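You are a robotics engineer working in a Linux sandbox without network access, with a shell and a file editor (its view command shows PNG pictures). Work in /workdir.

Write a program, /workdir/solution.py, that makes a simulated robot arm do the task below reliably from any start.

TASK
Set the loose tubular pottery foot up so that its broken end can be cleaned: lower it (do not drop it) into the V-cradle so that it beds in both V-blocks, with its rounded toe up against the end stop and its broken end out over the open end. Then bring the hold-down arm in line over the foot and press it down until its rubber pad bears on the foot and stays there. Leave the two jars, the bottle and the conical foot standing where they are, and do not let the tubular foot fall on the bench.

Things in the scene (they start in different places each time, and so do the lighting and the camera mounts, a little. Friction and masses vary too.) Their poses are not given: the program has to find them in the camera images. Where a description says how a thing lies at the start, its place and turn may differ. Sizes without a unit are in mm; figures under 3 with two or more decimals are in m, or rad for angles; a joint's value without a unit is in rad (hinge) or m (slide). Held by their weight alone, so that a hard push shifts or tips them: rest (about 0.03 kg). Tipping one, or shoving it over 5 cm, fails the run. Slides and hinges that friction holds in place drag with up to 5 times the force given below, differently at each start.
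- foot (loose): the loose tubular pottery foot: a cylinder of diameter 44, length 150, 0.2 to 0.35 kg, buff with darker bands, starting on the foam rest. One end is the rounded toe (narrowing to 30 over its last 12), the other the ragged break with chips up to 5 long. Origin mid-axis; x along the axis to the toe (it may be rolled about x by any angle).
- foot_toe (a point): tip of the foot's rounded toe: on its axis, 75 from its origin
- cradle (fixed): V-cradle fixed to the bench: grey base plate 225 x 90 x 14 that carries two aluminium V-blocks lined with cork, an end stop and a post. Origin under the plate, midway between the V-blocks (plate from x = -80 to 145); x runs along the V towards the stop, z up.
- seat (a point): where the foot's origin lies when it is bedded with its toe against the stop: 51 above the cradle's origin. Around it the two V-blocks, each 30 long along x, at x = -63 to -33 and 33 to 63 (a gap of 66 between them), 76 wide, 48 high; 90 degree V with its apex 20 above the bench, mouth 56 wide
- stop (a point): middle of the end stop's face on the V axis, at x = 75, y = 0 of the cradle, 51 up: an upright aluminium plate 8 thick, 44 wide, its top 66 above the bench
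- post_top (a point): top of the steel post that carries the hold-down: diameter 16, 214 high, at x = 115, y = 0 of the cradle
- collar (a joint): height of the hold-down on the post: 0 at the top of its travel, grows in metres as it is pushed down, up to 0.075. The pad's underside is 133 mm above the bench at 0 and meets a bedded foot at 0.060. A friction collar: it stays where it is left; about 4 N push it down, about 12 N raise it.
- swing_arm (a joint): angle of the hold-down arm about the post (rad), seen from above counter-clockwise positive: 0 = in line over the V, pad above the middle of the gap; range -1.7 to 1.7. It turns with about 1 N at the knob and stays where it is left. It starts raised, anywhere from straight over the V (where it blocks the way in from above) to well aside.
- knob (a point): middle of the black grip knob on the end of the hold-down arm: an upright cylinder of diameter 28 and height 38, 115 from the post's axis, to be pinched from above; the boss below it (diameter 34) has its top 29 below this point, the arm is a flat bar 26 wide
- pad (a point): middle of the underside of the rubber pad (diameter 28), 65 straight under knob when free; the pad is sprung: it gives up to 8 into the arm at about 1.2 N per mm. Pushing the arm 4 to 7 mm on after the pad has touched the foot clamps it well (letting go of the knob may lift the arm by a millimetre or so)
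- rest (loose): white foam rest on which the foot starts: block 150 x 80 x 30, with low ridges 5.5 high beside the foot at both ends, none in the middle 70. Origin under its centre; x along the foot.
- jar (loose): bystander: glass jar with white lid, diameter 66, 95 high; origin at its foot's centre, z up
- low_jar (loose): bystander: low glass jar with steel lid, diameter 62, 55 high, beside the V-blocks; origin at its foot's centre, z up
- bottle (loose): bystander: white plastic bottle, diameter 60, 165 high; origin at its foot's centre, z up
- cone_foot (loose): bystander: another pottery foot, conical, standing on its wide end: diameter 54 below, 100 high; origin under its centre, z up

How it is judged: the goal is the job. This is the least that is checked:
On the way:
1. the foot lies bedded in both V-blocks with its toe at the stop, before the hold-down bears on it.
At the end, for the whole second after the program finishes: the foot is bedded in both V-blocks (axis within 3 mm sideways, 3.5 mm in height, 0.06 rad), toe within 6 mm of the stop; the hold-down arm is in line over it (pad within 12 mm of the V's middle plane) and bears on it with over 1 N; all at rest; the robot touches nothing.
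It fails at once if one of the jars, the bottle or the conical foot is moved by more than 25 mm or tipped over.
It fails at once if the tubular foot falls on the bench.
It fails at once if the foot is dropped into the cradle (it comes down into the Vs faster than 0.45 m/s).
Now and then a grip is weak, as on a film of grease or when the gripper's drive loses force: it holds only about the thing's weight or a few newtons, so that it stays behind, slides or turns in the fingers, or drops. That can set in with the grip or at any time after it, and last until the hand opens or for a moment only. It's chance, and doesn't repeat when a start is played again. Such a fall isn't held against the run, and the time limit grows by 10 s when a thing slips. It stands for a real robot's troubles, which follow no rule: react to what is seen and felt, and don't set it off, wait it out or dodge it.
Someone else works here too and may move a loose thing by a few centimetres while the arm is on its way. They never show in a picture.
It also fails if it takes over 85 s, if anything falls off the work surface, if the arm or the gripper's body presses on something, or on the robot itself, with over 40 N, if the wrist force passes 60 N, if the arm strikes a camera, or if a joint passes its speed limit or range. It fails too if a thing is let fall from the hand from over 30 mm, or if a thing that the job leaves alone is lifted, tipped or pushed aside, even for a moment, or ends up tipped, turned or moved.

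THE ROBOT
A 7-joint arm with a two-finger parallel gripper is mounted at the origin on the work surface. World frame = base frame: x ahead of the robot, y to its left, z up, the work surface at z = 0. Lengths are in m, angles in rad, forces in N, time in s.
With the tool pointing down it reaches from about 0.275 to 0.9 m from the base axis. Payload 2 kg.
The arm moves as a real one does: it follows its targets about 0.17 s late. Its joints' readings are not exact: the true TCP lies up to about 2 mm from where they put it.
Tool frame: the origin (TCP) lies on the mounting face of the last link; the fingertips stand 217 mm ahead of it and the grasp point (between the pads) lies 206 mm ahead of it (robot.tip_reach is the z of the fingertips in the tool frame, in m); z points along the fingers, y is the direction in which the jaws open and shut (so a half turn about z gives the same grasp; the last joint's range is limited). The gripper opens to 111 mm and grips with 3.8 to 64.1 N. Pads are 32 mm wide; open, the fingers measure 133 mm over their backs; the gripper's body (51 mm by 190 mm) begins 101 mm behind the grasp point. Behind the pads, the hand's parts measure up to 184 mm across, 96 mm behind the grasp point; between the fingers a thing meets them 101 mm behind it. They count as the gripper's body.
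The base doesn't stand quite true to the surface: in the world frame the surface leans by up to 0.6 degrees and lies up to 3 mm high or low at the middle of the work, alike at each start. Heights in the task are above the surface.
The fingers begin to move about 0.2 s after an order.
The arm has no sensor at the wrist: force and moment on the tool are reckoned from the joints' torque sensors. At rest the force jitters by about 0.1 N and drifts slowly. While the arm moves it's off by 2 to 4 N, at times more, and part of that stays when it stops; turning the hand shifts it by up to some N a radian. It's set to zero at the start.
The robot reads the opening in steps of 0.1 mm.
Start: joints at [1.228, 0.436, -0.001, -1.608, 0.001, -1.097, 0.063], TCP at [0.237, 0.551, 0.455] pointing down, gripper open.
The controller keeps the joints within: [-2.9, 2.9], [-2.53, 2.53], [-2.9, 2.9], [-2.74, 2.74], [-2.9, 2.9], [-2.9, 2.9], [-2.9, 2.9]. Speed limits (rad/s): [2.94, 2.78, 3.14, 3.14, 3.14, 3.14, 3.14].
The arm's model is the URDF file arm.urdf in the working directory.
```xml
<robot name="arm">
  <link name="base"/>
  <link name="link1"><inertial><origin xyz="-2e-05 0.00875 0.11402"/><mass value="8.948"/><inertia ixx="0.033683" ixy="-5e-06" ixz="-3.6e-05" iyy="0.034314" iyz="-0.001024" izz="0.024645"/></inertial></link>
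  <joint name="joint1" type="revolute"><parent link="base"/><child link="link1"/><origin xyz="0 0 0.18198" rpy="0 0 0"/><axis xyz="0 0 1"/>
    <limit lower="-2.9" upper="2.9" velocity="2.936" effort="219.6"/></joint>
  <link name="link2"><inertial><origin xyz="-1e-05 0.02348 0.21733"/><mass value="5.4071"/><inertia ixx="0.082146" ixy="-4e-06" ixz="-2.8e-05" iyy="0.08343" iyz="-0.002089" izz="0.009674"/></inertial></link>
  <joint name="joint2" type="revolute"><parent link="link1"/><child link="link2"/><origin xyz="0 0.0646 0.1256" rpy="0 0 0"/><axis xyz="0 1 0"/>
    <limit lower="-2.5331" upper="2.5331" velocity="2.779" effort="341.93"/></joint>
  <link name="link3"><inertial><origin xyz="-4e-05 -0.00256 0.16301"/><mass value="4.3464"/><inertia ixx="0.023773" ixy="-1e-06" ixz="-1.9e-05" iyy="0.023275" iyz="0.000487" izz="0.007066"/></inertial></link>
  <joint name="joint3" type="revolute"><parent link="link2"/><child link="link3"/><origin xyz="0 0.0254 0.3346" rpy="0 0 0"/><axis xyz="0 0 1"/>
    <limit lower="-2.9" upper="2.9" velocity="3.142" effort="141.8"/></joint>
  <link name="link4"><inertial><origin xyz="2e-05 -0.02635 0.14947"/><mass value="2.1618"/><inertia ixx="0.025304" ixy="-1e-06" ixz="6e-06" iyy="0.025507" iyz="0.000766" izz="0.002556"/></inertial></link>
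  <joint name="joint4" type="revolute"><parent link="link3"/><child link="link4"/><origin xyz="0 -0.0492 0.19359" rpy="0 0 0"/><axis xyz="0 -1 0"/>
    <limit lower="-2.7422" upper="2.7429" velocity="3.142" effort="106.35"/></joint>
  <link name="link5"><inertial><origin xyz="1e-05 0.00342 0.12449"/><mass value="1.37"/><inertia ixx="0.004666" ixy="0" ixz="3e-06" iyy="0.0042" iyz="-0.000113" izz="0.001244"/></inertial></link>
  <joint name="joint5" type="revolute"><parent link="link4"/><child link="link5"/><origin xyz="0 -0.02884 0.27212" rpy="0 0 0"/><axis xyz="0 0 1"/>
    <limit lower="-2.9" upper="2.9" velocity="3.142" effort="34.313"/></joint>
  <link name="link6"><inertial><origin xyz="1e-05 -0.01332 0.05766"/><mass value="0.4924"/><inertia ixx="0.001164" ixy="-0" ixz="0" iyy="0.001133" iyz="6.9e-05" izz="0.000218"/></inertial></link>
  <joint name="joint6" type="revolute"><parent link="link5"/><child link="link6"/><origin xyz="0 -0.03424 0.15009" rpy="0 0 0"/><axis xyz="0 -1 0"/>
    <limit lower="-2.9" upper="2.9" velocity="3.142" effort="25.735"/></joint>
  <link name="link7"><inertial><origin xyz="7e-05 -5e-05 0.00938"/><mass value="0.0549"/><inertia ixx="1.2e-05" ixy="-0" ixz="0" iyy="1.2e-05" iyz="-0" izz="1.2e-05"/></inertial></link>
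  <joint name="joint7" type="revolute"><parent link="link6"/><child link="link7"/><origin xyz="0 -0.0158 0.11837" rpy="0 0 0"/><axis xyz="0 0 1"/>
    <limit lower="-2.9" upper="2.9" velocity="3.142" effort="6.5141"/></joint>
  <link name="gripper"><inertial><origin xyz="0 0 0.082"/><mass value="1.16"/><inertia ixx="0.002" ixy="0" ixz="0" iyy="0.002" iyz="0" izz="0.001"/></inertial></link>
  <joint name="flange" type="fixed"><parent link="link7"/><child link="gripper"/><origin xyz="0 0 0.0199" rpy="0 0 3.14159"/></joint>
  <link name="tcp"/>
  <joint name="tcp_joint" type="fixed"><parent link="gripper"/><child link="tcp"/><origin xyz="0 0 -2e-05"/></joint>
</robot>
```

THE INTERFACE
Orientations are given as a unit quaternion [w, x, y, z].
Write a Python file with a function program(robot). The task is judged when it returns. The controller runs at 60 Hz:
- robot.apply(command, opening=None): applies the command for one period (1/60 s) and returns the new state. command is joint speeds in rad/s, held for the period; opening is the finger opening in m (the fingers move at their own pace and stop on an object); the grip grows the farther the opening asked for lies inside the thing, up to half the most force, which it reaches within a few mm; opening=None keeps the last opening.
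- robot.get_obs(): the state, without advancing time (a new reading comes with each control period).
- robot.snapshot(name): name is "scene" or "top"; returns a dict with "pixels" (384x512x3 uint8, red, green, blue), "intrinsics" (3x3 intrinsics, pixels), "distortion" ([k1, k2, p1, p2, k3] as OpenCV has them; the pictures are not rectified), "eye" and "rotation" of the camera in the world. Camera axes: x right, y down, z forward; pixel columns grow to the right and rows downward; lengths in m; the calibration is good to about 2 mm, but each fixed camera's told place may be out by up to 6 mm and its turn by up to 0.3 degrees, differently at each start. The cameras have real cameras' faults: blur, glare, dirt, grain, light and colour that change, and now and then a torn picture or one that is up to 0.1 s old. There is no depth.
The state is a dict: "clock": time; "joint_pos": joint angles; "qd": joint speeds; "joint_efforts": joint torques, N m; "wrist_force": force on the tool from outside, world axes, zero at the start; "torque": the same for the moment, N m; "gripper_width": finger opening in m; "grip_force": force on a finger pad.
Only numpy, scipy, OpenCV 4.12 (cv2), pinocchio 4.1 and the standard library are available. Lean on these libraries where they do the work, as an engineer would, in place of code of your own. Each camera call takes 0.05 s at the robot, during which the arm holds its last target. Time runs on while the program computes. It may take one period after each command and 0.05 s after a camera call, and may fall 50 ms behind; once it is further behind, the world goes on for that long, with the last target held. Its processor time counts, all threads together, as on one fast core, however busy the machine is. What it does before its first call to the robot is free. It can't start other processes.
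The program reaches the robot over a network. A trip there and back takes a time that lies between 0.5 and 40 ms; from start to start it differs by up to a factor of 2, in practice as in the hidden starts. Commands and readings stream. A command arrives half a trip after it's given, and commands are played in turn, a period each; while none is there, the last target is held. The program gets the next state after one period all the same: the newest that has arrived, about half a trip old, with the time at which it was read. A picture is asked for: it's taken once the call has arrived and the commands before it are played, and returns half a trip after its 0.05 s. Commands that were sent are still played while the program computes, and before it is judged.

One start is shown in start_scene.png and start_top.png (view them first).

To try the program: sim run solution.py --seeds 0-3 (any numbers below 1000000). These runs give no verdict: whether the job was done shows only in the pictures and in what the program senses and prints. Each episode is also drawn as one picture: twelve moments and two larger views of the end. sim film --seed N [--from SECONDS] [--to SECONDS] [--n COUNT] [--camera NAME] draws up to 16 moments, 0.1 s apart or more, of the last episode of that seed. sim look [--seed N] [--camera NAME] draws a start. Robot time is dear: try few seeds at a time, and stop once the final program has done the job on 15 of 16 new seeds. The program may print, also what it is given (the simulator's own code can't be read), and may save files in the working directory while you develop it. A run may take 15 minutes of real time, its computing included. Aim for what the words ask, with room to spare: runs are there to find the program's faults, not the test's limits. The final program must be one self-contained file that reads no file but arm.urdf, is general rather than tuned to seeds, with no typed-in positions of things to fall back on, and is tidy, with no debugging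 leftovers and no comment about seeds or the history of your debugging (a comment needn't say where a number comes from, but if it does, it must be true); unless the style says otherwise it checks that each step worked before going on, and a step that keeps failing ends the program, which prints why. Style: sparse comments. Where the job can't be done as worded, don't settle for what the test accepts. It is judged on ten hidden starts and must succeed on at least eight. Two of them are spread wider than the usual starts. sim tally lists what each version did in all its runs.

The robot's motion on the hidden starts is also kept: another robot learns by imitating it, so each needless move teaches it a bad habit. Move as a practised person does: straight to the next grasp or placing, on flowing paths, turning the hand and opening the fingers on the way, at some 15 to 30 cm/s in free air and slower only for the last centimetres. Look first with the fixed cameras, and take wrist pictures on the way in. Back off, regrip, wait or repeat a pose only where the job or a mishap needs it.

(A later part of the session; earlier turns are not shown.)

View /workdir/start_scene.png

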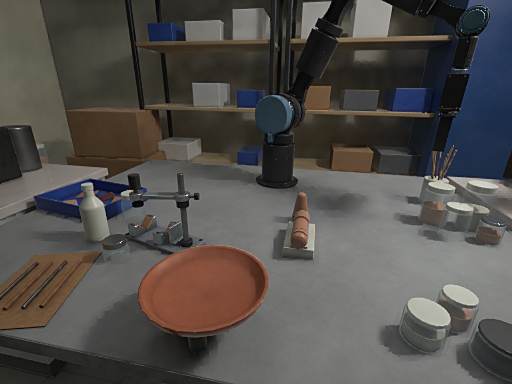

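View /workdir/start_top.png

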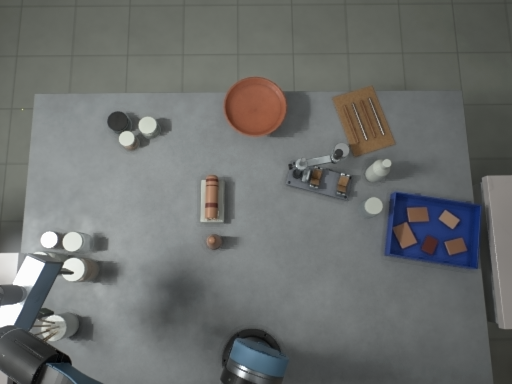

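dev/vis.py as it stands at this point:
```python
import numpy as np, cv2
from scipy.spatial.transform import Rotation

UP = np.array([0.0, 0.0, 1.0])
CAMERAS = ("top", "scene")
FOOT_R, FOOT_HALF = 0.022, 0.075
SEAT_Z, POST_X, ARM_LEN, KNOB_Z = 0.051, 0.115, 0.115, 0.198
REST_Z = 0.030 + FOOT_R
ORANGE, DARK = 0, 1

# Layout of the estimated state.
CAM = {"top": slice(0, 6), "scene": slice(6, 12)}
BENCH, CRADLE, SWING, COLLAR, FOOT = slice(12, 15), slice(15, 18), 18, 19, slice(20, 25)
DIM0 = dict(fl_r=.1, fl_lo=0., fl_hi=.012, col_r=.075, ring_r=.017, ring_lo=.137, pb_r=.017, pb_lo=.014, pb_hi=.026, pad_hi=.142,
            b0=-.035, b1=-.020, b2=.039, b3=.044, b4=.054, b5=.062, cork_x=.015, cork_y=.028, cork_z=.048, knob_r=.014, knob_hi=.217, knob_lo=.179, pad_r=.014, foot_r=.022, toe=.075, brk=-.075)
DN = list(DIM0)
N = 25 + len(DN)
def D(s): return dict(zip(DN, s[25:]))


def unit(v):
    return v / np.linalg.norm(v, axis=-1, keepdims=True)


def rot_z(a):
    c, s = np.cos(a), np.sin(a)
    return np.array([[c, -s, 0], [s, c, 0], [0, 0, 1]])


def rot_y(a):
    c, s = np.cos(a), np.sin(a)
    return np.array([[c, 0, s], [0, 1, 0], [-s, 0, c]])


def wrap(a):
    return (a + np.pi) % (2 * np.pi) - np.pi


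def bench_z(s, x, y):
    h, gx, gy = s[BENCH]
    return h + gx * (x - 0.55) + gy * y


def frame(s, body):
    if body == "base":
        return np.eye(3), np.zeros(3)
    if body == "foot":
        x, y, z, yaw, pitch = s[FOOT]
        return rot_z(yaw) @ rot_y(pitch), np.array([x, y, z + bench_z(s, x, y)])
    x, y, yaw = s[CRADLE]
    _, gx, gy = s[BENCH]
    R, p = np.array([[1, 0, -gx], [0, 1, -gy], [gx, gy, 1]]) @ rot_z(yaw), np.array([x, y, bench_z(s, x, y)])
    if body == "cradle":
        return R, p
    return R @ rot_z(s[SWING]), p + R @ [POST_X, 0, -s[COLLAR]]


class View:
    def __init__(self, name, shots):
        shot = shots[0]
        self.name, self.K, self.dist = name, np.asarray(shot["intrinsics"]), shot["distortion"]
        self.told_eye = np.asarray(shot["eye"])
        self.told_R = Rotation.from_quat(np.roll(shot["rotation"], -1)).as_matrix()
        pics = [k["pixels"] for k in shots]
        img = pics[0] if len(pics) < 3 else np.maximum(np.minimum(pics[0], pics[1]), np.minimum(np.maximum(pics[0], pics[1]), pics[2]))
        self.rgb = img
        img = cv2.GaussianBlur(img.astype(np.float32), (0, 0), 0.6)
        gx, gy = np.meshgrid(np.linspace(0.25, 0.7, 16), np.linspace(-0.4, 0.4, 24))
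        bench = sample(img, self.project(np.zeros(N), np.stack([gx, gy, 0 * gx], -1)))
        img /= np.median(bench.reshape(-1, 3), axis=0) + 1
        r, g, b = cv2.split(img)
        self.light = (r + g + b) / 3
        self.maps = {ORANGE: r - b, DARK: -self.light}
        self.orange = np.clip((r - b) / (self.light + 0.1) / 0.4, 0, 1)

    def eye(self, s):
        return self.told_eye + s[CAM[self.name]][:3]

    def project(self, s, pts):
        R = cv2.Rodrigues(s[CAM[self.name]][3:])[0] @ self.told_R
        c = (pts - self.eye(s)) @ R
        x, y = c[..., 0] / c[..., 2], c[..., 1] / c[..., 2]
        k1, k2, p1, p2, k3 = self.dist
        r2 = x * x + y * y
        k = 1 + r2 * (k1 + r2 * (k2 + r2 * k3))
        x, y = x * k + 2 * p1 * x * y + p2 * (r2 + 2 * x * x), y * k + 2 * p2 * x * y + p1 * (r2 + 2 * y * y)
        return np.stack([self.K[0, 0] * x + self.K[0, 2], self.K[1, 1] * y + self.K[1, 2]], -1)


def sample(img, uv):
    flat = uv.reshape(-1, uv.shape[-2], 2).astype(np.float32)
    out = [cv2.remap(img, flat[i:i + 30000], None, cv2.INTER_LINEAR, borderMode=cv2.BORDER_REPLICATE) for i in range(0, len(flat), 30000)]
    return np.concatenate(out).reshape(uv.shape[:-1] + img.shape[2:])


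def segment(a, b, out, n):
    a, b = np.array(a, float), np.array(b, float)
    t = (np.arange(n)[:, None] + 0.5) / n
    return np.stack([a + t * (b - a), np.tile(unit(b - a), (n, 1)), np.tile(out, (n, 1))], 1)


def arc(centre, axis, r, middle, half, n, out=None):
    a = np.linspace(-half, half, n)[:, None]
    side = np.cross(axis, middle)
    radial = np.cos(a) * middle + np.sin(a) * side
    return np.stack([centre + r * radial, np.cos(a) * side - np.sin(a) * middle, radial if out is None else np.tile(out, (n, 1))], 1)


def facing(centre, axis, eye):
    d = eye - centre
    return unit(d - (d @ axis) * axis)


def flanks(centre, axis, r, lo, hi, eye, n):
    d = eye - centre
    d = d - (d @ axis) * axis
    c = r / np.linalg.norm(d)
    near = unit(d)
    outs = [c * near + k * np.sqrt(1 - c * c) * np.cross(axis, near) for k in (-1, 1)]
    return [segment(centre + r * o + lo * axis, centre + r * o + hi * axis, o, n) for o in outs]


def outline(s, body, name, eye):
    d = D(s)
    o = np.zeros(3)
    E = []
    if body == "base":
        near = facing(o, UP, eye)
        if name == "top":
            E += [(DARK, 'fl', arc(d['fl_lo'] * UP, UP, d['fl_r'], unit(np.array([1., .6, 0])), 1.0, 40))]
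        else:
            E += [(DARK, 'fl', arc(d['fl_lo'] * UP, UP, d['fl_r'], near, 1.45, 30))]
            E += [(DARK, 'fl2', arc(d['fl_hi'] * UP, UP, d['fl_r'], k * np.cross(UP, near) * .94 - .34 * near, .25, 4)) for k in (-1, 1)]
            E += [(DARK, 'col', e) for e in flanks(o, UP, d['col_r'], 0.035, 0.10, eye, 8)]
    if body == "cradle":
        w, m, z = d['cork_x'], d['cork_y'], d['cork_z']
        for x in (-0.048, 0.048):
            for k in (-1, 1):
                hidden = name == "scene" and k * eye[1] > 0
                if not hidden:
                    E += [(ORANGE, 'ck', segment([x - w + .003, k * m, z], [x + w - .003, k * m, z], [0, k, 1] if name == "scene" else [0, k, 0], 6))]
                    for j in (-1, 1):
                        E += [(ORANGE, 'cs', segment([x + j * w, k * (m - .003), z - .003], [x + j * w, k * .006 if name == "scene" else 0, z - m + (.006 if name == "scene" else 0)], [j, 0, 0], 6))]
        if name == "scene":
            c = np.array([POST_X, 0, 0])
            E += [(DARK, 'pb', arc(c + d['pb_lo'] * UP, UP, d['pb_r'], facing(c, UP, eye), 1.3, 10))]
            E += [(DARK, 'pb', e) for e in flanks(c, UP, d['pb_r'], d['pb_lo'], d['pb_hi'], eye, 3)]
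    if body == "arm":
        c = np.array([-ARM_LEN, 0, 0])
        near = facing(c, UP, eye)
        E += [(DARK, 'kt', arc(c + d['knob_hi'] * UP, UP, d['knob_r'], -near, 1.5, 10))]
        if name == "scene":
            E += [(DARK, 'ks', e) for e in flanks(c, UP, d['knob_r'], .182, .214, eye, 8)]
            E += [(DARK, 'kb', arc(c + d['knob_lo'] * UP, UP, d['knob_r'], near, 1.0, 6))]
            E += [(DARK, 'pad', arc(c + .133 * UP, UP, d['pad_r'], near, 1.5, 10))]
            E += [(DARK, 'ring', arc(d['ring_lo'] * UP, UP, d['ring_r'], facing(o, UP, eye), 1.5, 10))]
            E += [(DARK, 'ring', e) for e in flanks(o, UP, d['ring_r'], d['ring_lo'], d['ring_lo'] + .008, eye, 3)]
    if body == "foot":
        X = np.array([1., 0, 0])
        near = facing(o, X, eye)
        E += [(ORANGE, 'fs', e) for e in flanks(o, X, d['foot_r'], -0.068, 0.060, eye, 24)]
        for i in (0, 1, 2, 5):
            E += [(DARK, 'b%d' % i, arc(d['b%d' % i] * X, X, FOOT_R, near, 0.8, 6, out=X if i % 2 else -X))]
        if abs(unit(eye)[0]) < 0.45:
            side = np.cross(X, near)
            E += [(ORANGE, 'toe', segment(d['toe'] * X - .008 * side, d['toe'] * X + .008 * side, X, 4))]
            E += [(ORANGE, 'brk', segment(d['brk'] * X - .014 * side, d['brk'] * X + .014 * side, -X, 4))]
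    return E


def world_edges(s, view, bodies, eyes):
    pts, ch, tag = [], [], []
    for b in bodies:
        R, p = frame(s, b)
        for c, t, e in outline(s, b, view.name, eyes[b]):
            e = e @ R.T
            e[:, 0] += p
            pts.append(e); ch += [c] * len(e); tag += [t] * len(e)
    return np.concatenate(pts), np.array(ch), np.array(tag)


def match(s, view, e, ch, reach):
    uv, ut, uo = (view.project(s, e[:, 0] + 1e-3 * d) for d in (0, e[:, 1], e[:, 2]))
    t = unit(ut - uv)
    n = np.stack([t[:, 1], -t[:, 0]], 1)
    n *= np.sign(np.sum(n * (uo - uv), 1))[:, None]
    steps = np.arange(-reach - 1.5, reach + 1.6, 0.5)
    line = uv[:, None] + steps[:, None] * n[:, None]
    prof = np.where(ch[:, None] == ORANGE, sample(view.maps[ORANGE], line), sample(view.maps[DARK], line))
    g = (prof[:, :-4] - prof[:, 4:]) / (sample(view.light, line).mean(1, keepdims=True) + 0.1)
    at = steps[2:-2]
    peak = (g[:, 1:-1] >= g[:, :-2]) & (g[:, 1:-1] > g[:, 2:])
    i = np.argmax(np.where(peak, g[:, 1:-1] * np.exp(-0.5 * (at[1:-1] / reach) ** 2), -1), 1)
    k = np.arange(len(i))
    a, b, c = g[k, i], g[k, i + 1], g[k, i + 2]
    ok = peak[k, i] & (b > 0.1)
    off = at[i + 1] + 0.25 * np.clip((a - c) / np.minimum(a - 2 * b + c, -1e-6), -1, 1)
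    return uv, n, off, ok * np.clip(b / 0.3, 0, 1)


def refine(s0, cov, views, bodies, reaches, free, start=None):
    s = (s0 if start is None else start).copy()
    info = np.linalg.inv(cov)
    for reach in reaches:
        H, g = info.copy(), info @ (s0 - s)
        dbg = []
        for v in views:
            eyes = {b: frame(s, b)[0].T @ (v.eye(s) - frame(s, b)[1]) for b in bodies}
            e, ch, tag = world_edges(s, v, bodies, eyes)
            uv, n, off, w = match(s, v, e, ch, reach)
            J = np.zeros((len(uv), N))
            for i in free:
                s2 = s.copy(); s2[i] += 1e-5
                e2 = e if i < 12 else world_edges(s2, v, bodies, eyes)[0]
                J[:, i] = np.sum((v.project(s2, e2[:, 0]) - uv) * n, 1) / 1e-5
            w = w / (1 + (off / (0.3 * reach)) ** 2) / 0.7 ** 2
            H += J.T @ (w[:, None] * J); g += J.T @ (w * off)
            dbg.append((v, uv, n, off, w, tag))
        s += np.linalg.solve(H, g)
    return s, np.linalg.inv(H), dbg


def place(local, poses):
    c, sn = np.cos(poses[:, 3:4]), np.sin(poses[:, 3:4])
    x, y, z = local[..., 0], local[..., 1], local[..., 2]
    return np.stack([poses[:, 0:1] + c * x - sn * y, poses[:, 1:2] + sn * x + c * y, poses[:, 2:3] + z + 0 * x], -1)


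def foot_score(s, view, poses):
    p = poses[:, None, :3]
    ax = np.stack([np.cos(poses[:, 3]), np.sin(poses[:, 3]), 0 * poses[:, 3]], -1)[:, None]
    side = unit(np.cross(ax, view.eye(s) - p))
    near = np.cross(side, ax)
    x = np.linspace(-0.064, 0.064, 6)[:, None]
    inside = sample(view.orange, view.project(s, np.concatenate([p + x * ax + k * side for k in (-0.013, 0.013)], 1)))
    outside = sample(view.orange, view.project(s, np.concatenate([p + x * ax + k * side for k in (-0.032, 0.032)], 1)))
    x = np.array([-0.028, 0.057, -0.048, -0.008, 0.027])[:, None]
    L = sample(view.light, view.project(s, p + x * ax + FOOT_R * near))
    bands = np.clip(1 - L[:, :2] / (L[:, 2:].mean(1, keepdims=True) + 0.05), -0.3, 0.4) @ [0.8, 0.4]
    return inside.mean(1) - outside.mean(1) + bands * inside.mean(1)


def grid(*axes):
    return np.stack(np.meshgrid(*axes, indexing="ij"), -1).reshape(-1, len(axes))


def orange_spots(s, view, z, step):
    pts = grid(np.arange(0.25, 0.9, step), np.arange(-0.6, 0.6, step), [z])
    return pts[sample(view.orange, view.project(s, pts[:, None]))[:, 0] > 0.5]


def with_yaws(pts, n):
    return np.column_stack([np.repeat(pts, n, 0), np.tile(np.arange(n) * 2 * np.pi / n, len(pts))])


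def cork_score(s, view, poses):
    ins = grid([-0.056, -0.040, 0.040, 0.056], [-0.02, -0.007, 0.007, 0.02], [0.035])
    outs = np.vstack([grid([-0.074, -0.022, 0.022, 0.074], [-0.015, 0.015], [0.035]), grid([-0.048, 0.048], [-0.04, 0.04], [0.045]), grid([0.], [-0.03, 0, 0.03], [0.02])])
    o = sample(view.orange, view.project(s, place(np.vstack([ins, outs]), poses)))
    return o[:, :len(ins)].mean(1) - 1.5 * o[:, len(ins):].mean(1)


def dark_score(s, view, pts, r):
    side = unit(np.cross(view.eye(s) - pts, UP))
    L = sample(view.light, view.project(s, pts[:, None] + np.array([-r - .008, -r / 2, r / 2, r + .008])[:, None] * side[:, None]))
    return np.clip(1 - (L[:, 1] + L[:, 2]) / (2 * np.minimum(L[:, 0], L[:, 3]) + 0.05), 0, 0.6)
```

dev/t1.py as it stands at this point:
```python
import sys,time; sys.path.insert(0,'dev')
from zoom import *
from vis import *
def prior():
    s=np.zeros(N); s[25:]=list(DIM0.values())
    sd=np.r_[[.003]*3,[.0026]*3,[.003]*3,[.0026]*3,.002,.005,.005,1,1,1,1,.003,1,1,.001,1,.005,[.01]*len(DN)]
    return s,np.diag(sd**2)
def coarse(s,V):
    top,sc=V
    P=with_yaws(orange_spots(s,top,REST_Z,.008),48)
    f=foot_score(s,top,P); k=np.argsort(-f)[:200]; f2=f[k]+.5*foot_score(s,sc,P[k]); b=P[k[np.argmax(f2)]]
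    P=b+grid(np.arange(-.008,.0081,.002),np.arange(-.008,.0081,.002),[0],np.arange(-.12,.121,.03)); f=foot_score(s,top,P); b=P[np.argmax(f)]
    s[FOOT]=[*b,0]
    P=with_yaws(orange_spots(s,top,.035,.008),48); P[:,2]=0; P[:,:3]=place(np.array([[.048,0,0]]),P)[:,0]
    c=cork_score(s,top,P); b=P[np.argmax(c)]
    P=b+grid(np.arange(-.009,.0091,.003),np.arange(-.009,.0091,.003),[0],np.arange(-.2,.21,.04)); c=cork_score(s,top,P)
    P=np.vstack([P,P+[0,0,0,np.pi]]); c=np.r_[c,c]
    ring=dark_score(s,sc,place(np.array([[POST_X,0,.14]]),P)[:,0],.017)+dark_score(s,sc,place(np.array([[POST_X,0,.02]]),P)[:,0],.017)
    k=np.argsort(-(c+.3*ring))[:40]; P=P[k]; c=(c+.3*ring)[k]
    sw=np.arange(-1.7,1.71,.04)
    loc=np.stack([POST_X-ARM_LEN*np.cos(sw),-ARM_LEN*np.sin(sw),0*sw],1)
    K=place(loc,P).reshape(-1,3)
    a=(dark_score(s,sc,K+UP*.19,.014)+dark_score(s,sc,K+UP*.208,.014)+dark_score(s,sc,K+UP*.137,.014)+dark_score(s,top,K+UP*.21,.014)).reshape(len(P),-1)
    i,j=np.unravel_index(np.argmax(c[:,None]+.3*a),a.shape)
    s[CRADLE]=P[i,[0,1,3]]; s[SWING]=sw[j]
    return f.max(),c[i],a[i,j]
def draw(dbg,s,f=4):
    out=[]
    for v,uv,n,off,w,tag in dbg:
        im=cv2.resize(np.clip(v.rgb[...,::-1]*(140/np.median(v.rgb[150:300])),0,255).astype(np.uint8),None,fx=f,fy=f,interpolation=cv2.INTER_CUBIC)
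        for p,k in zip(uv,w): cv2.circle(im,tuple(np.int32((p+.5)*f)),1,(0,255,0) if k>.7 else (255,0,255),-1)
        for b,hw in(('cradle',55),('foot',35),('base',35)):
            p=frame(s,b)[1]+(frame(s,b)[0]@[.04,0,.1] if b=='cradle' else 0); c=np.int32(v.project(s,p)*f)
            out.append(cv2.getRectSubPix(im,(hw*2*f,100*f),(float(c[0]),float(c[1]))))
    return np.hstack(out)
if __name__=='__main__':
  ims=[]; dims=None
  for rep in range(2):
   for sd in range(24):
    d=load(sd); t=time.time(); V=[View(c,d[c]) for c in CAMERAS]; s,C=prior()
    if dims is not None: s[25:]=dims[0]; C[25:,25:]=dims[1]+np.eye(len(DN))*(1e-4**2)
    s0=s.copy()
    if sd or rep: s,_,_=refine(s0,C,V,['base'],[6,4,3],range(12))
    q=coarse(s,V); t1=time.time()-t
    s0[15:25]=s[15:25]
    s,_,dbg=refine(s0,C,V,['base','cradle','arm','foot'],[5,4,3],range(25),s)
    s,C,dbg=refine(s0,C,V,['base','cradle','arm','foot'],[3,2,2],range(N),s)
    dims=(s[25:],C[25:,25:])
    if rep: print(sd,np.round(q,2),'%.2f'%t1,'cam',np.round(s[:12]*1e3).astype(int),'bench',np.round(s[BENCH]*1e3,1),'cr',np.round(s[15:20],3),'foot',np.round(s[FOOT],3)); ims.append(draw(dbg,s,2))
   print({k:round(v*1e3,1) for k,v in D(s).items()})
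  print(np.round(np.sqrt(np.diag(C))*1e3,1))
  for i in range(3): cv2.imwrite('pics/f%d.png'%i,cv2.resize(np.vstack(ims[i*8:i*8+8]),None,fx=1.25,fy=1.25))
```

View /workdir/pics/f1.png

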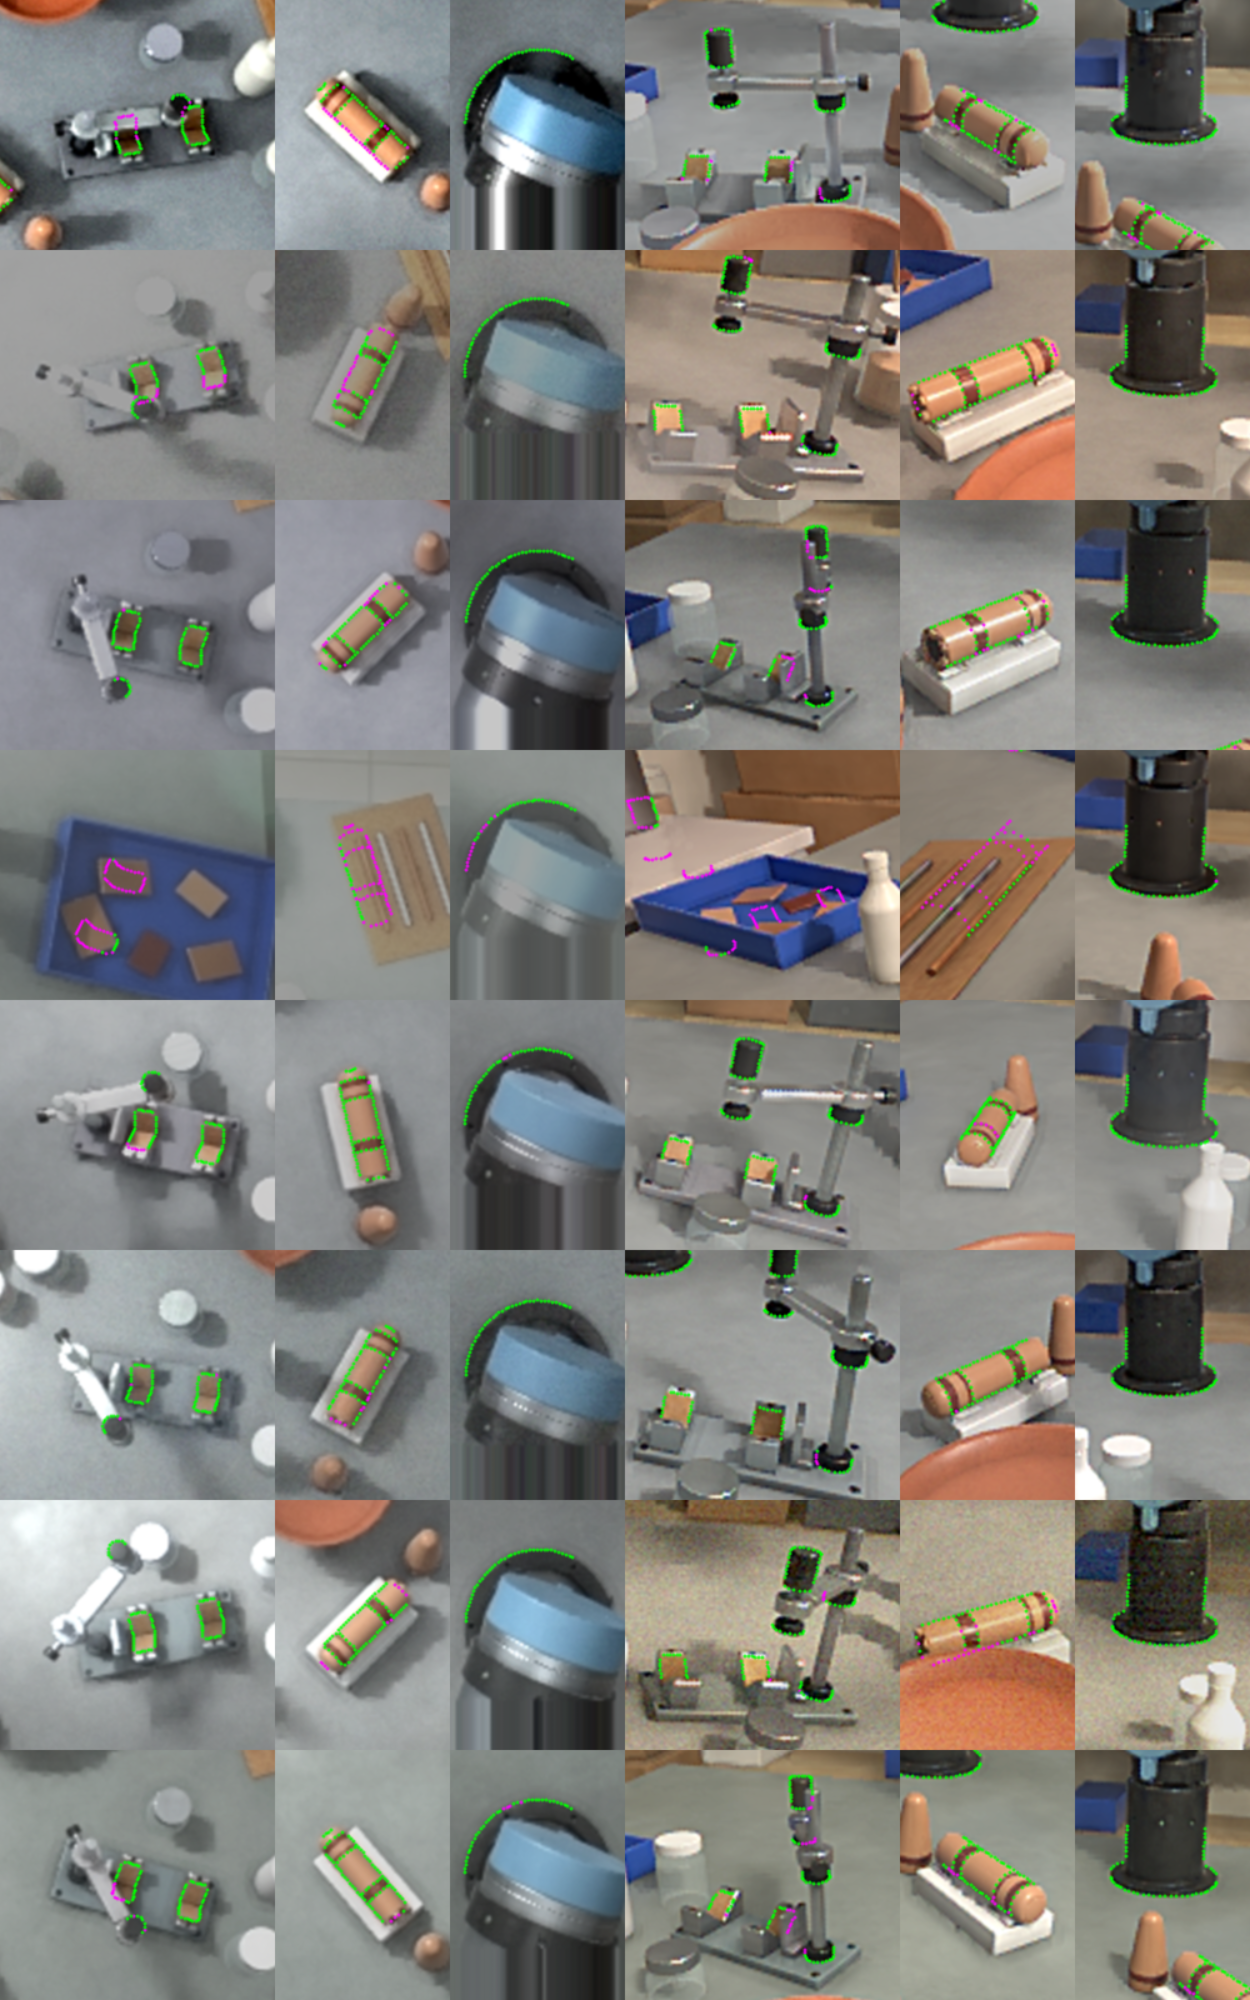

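```bash
cd /workdir; python3 - <<'E'
t=open('dev/vis.py').read()
t=t.replace("""        self.maps = {ORANGE: r - b, DARK: -self.light}
        self.orange = np.clip((r - b) / (self.light + 0.1) / 0.4, 0, 1)
""","""        tint = (r - b) / (self.light + 0.15)
        tint /= max(np.percentile(tint[::4, ::4], 99), 0.1)
        self.maps = {ORANGE: tint, DARK: -self.light}
        self.orange = np.clip(tint / 0.4, 0, 1)
        self.coloured = np.clip(np.abs(tint) / 0.4, 0, 1)
""")
t=t.replace("""    g = (prof[:, :-4] - prof[:, 4:]) / (sample(view.light, line).mean(1, keepdims=True) + 0.1)""","""    g = (prof[:, :-4] - prof[:, 4:]) / np.where(ch[:, None] == ORANGE, 0.7, sample(view.light, line).mean(1, keepdims=True) + 0.1)""")
t=t.replace("""    o = sample(view.orange, view.project(s, place(np.vstack([ins, outs]), poses)))
    return o[:, :len(ins)].mean(1) - 1.5 * o[:, len(ins):].mean(1)""","""    return sample(view.orange, view.project(s, place(ins, poses))).mean(1) - 1.5 * sample(view.coloured, view.project(s, place(outs, poses))).mean(1)""")
t=t.replace("[:, 0] > 0.5]","[:, 0] > 0.35]")
t+='''

def bottle_score(s, view, pts):
    side = unit(np.cross(view.eye(s) - pts, UP))[:, None]
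    z = np.array([0.015, 0.04, 0.065, 0.09, 0.145, 0.158])[:, None]
    r = np.array([0.03, 0.03, 0.03, 0.03, 0.013, 0.014])[:, None]
    def light(k, d):
        return sample(view.light, view.project(s, pts[:, None] + z * UP + k * (r + d) * side))
    total = 0
    for k in (-1, 1):
        a, b = light(k, -0.006), light(k, 0.006)
        c = (a - b) / (a + b + 0.1)
        total = total + np.sqrt(np.minimum(np.maximum(c, -0.5 * c), 0.15)).mean(1)
    return total
'''
open('dev/vis.py','w').write(t)
t=open('dev/t1.py').read()
t=t.replace("k=np.argsort(-f)[:200]; f2=f[k]+.5*","k=np.argsort(-f)[:1500]; f2=f[k]+")
t=t.replace("c=cork_score(s,top,P); b=P[np.argmax(c)]","c=cork_score(s,top,P); b=P[np.argmax(c)]")
t=t.replace("    return f.max(),c[i],a[i,j]","""    B=grid(np.arange(.25,.85,.006),np.arange(-.6,.6,.006),[0]); bs=bottle_score(s,top,B)+bottle_score(s,sc,B); k=np.argmax(bs)
    far=np.linalg.norm(B-B[k],axis=1)>.04; R,p=frame(s,'cradle'); fr=frame(s,'foot')
    return f.max(),c[i],a[i,j],bs[k],bs[far].max(),*(R.T@(B[k]-p))[:2],*(fr[0].T@(B[k]-fr[1]))[:2]""")
t=t.replace("print(sd,np.round(q,2),'%.2f'%t1,'cam',np.round(s[:12]*1e3).astype(int),","print(sd,np.round(q,2),'%.2f'%t1,")
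t=t.replace("def prior","np.set_printoptions(suppress=True,linewidth=200)\ndef prior")
open('dev/t1.py','w').write(t)
E
OMP_NUM_THREADS=1 python3 dev/t1.py 2>&1 | sed 's/np.float64//g'
```

```text
{'fl_r': (99.0), 'fl_lo': (-0.8), 'fl_hi': (7.2), 'col_r': (71.1), 'ring_r': (15.0), 'ring_lo': (130.6), 'pb_r': (16.6), 'pb_lo': (16.3), 'pb_hi': (26.0), 'pad_hi': (142.0), 'b0': (-35.3), 'b1': (-20.2), 'b2': (36.5), 'b3': (44.0), 'b4': (54.0), 'b5': (64.2), 'cork_x': (15.6), 'cork_y': (26.7), 'cork_z': (47.0), 'knob_r': (12.8), 'knob_hi': (212.4), 'knob_lo': (178.0), 'pad_r': (13.9), 'foot_r': (20.8), 'toe': (80.0), 'brk': (-76.2)}
0 [ 1.26  1.04  1.37  1.36  1.15 -0.15 -0.09 -0.36  0.34] 0.39 bench [-0.5  0.2 -0.4] cr [ 0.564 -0.102  7.564  0.184  0.011] foot [0.632 0.218 0.053 2.213 0.   ]
1 [ 1.24  0.78  1.07  1.35  1.25 -0.15 -0.09  0.2   0.03] 0.34 bench [ 0.8  2.1 -5.4] cr [ 0.443  0.188  1.844 -0.246  0.006] foot [ 0.614 -0.14   0.053  1.661  0.002]
2 [ 1.33  1.19  2.02  1.33  1.24 -0.14 -0.08 -0.15 -0.47] 0.30 bench [-0.6  0.9 -0.5] cr [ 0.535 -0.098  7.61  -0.94   0.   ] foot [ 0.567  0.234  0.052  0.321 -0.002]
3 [ 1.19  1.09  1.79  1.19  1.17 -0.15  0.03  0.1   0.24] 0.36 bench [-0.4  0.4 -7.1] cr [ 0.476  0.262  1.607 -0.49   0.012] foot [ 0.479 -0.135  0.053  0.62   0.001]
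4 [ 1.22  0.97  2.07  1.36  1.23 -0.14 -0.08 -0.22 -0.37] 0.33 bench [ 0. -1. -3.] cr [ 0.577 -0.138  1.311 -0.195  0.002] foot [ 0.578  0.13   0.053  0.656 -0.001]
5 [ 1.24  1.15  2.24  1.3   1.2   0.43  0.26 -0.43  0.74] 0.40 bench [ 0.5  2.1 -8.6] cr [ 0.615  0.135  1.436  0.235 -0.003] foot [ 0.568 -0.245  0.052  5.972 -0.001]
6 [ 1.35  0.87  2.22  1.39  1.28 -0.16 -0.06 -0.43 -0.3 ] 0.37 bench [ 1.1  0.  -3.3] cr [ 0.631 -0.203  1.504 -0.057  0.006] foot [ 0.536  0.138  0.052  1.215 -0.   ]
7 [ 1.31  0.78  2.06  1.28  1.09 -0.15 -0.05  0.06 -0.24] 0.34 bench [  0.3  -3.6 -12.1] cr [ 0.553  0.288  1.413 -0.07   0.001] foot [ 0.501 -0.105  0.052  2.508  0.002]
8 [ 1.12  1.04  2.26  1.35  1.22 -0.15 -0.08 -0.19 -0.4 ] 0.36 bench [-0.6  1.5 -6.5] cr [ 0.605 -0.197  8.021 -0.004  0.006] foot [0.544 0.075 0.053 0.842 0.   ]
9 [ 1.29  1.15  2.04  1.06  1.04  0.29  0.12  0.67 -0.61] 0.44 bench [ 1.4  5.7 -5. ] cr [ 0.481  0.316  8.012 -0.539 -0.001] foot [ 0.661 -0.25   0.053  2.631 -0.   ]
10 [ 1.28  1.2   1.33  1.48  1.18 -0.15 -0.08 -0.35  0.43] 0.40 bench [ 0.5 -0.8 -1.5] cr [ 0.493 -0.258  1.362 -1.056  0.013] foot [0.586 0.129 0.053 2.395 0.001]
11 [ 0.93  0.85  2.02  1.25  0.97 -0.15 -0.05 -0.25 -0.43] 0.40 bench [ 0.  -0.3 -4.7] cr [ 0.508 -0.187  1.284 -0.327  0.   ] foot [ 0.583  0.143  0.052  0.43  -0.001]
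12 [ 1.29  1.2   2.16  1.19  1.16 -0.13 -0.1   0.09  0.36] 0.35 bench [ 0.5 -0.2 -8.9] cr [0.44  0.277 1.384 0.422 0.002] foot [ 0.483 -0.24   0.052  0.204  0.   ]
13 [ 1.26  1.01  2.13  1.19  1.18  0.39  0.28 -0.56  0.55] 0.38 bench [ 1.6  4.3 -6.6] cr [ 0.6    0.164  7.704 -0.885 -0.   ] foot [ 0.595 -0.163  0.053  5.755 -0.002]
14 [ 1.42  0.96  2.31  1.24  1.22  0.33  0.03  0.65 -0.32] 0.39 bench [ 0.8  5.1 -4.5] cr [ 0.488  0.265  1.787  0.734 -0.002] foot [ 0.641 -0.088  0.053  2.379  0.002]
15 [ 1.36  0.96  1.17  1.47  1.17 -0.16 -0.06 -0.36 -0.4 ] 0.39 bench [ 0.  -1.9 -1.9] cr [ 0.512 -0.234  7.575 -0.808  0.016] foot [ 0.519  0.132  0.053  0.721 -0.001]
16 [ 1.31  1.13  1.03  1.21  1.19  0.1   0.04  0.06 -0.51] 0.38 bench [-1.   2.4 -8.1] cr [ 0.596  0.129  1.472 -1.221  0.01 ] foot [ 0.633 -0.282  0.053  3.124  0.001]
17 [ 1.31  0.82  1.19  1.44  1.26 -0.15 -0.08 -0.6   0.21] 0.40 bench [ 0.5 -0.9 -4.4] cr [ 0.58  -0.253  1.481 -0.599  0.017] foot [0.486 0.202 0.052 2.188 0.001]
18 [ 1.27  0.96  1.4   1.2   1.11 -0.15 -0.07  0.25  0.02] 0.39 bench [ 0.   5.6 -6.4] cr [ 0.508  0.162  1.311 -0.504  0.01 ] foot [ 0.647 -0.222  0.053  1.933  0.002]
19 [ 1.31  0.77  1.84  1.29  1.18 -0.16 -0.05  0.26 -0.01] 0.34 bench [ -0.1  -0.1 -11.4] cr [ 0.539  0.282  1.314  0.17  -0.002] foot [ 0.625 -0.143  0.052  1.889  0.003]
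20 [ 1.34  1.    2.25  1.39  1.32 -0.15 -0.09 -0.06 -0.15] 0.44 bench [ 0.8  3.  -6.4] cr [ 0.498  0.172  1.579 -1.064 -0.001] foot [ 0.588 -0.144  0.053  3.54  -0.   ]
21 [ 1.39  1.16  2.16  1.4   1.18 -0.16 -0.06 -0.14 -0.63] 0.34 bench [ 1.5  1.1 -4.2] cr [ 0.502 -0.253  7.604  0.413  0.001] foot [ 0.567  0.218  0.053  0.119 -0.001]
22 [ 1.31  0.86  1.78  1.32  1.24  0.35  0.17  0.26 -0.7 ] 0.36 bench [-1.3  0.6 -6.4] cr [ 0.571  0.247  1.656 -0.033  0.009] foot [ 0.604 -0.125  0.053  3.089  0.001]
23 [ 1.27  1.04  1.83  1.43  1.2  -0.15 -0.06 -0.29 -0.41] 0.50 bench [-0.3  0.5 -2.2] cr [ 0.556 -0.13   1.347  0.749  0.005] foot [0.479 0.208 0.053 0.817 0.001]
{'fl_r': (98.9), 'fl_lo': (-0.9), 'fl_hi': (7.1), 'col_r': (71.1), 'ring_r': (15.0), 'ring_lo': (130.7), 'pb_r': (16.7), 'pb_lo': (16.1), 'pb_hi': (26.0), 'pad_hi': (142.0), 'b0': (-34.7), 'b1': (-19.6), 'b2': (37.0), 'b3': (44.0), 'b4': (54.0), 'b5': (64.8), 'cork_x': (15.6), 'cork_y': (26.8), 'cork_z': (46.6), 'knob_r': (12.8), 'knob_hi': (212.4), 'knob_lo': (178.0), 'pad_r': (13.8), 'foot_r': (20.8), 'toe': (80.6), 'brk': (-75.8)}
[ 2.4  2.4  2.4  1.6  1.6  1.9  2.   1.9  2.   2.2  1.7  1.6  1.1  4.6  3.2  1.1  1.   6.9 34.3  1.7  2.9  3.1  0.8  7.8  4.5  0.3  0.5  0.6  0.3  0.3  0.4  0.3  0.4 10.  10.   4.1  4.1  4.1 10.
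 10.   4.1  0.2  0.2  0.4  0.2  0.4  0.4  0.4  0.1  4.1  4.1]
```

```bash
cd /workdir; cat > dev/t2.py <<'E'
import sys,time; sys.path.insert(0,'dev')
from t1 import *
PROFILE=np.array([(z,np.interp(z,[0,.105,.135,.15,.165],[.03,.03,.013,.013,.014])) for z in (.01,.03,.05,.07,.09,.112,.12,.128,.143,.157)])
def field(v):
    gx,gy=cv2.Sobel(v.light,-1,1,0)/8,cv2.Sobel(v.light,-1,0,1)/8
    m=gx*gx+gy*gy+(0.015)**2
    return cv2.GaussianBlur(cv2.merge([(gx*gx-gy*gy)/m,2*gx*gy/m]),(0,0),1.0)
def bscore(s,v,pts,F):
    near=facing(pts[:,None],UP,v.eye(s)) if 0 else unit((v.eye(s)-pts)*[1,1,0])[:,None]
    side=np.cross(near,UP); p=pts[:,None]
    def ring(z,r,a): a=np.array(a)[:,None]; return p+z*UP+r*(np.cos(a)*near+np.sin(a)*side)
    if v.name=='top':
        chains=[ring(.165,.014,np.linspace(1.2,2*np.pi-1.2,7)),ring(0.003,.03,np.linspace(-1.5,1.5,8))]+[np.concatenate([ring(z,.03,[k*1.57]) for z in(0,.05,.1)],1) for k in(-1,1)]
    else:
        chains=[p+np.array([0,.02,.04,.06,.08,.1,.115,.13,.145,.163])[:,None]*UP+k*np.array([30,30,30,30,30,30,24,15,13,14])[:,None]*1e-3*side for k in(-1,1)]+[ring(.165,.014,np.linspace(2.2,4.08,3)),ring(0,.03,np.linspace(-1,1,4))]
    out=[]
    for c in chains:
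        uv=v.project(s,c); t=unit(np.diff(uv,axis=1)); f=sample(F,(uv[:,1:]+uv[:,:-1])/2)
        out.append(f[...,0]*(t[...,1]**2-t[...,0]**2)-f[...,1]*2*t[...,0]*t[...,1])
    return np.concatenate(out,1).mean(1)
for sd in range(24):
    d=load(sd); V=[View(c,d[c]) for c in CAMERAS]; s,C=prior(); s[25]=.099; s[28]=.071; s0=s.copy()
    s,_,_=refine(s0,C,V,['base'],[6,4,3],range(12)); q=coarse(s,V); t=time.time()
    B=grid(np.arange(.25,.85,.005),np.arange(-.6,.6,.005),[0])
    top,sc=V
    loc=cv2.blur(top.light,(41,41))
    uv=top.project(s,B[:,None]+.16*UP); k=((sample(top.light,uv)>1.02*sample(loc,uv))&(sample(top.coloured,uv)<.5))[:,0]; B=B[k]
    a=bscore(s,top,B,field(top)); b=bscore(s,sc,B,field(sc)); bs=a+b; k=np.argmax(bs)
    far=np.linalg.norm(B-B[k],axis=1)>.04; R,p=frame(s,'cradle')
    print(sd,len(B),np.round([a[k],b[k],bs[k],bs[far].max()],2),np.round((R.T@(B[k]-p))[:2],3),round(time.time()-t,2))
E
OMP_NUM_THREADS=1 python3 dev/t2.py 2>&1
```

```text
0 10535 [0.75 0.53 1.28 0.74] [-0.148 -0.084] 0.05
1 8794 [0.38 0.76 1.14 0.75] [-0.151 -0.088] 0.05
2 9987 [0.62 0.71 1.33 0.77] [-0.147 -0.072] 0.05
3 12210 [0.46 0.61 1.06 0.74] [-0.135 -0.087] 0.07
4 10075 [0.71 0.58 1.29 0.61] [-0.143 -0.086] 0.05
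5 9259 [0.41 0.44 0.85 0.79] [-0.153 -0.058] 0.05
6 10475 [0.8  0.45 1.25 0.46] [-0.163 -0.059] 0.06
7 11626 [0.5  0.55 1.05 0.46] [-0.154 -0.06 ] 0.06
8 11197 [0.8  0.51 1.31 0.48] [-0.148 -0.079] 0.06
9 10134 [0.32 0.63 0.95 0.49] [-0.15  -0.078] 0.05
10 9989 [0.68 0.69 1.37 0.54] [-0.15  -0.087] 0.05
11 8914 [0.61 0.51 1.12 0.59] [-0.154 -0.06 ] 0.05
12 10086 [0.23 0.65 0.88 0.84] [-0.14  -0.088] 0.05
13 9915 [0.61 0.25 0.86 0.86] [-0.151  0.064] 0.05
14 10016 [0.38 0.67 1.06 0.55] [-0.154 -0.052] 0.05
15 8730 [0.62 0.74 1.36 0.65] [-0.162 -0.062] 0.04
16 10050 [0.55 0.2  0.75 0.74] [-0.145  0.078] 0.06
17 10226 [0.78 0.57 1.36 0.49] [-0.15  -0.085] 0.05
18 10088 [0.34 0.72 1.06 0.78] [-0.141 -0.083] 0.05
19 9927 [0.47 0.65 1.12 0.66] [-0.157 -0.062] 0.06
20 10708 [0.61 0.61 1.22 0.83] [-0.16  -0.074] 0.06
21 10867 [0.75 0.44 1.19 0.52] [-0.161 -0.057] 0.06
22 8674 [0.68 0.5  1.17 0.61] [-0.147 -0.087] 0.05
23 10235 [0.7  0.61 1.31 0.55] [-0.148 -0.067] 0.06
```

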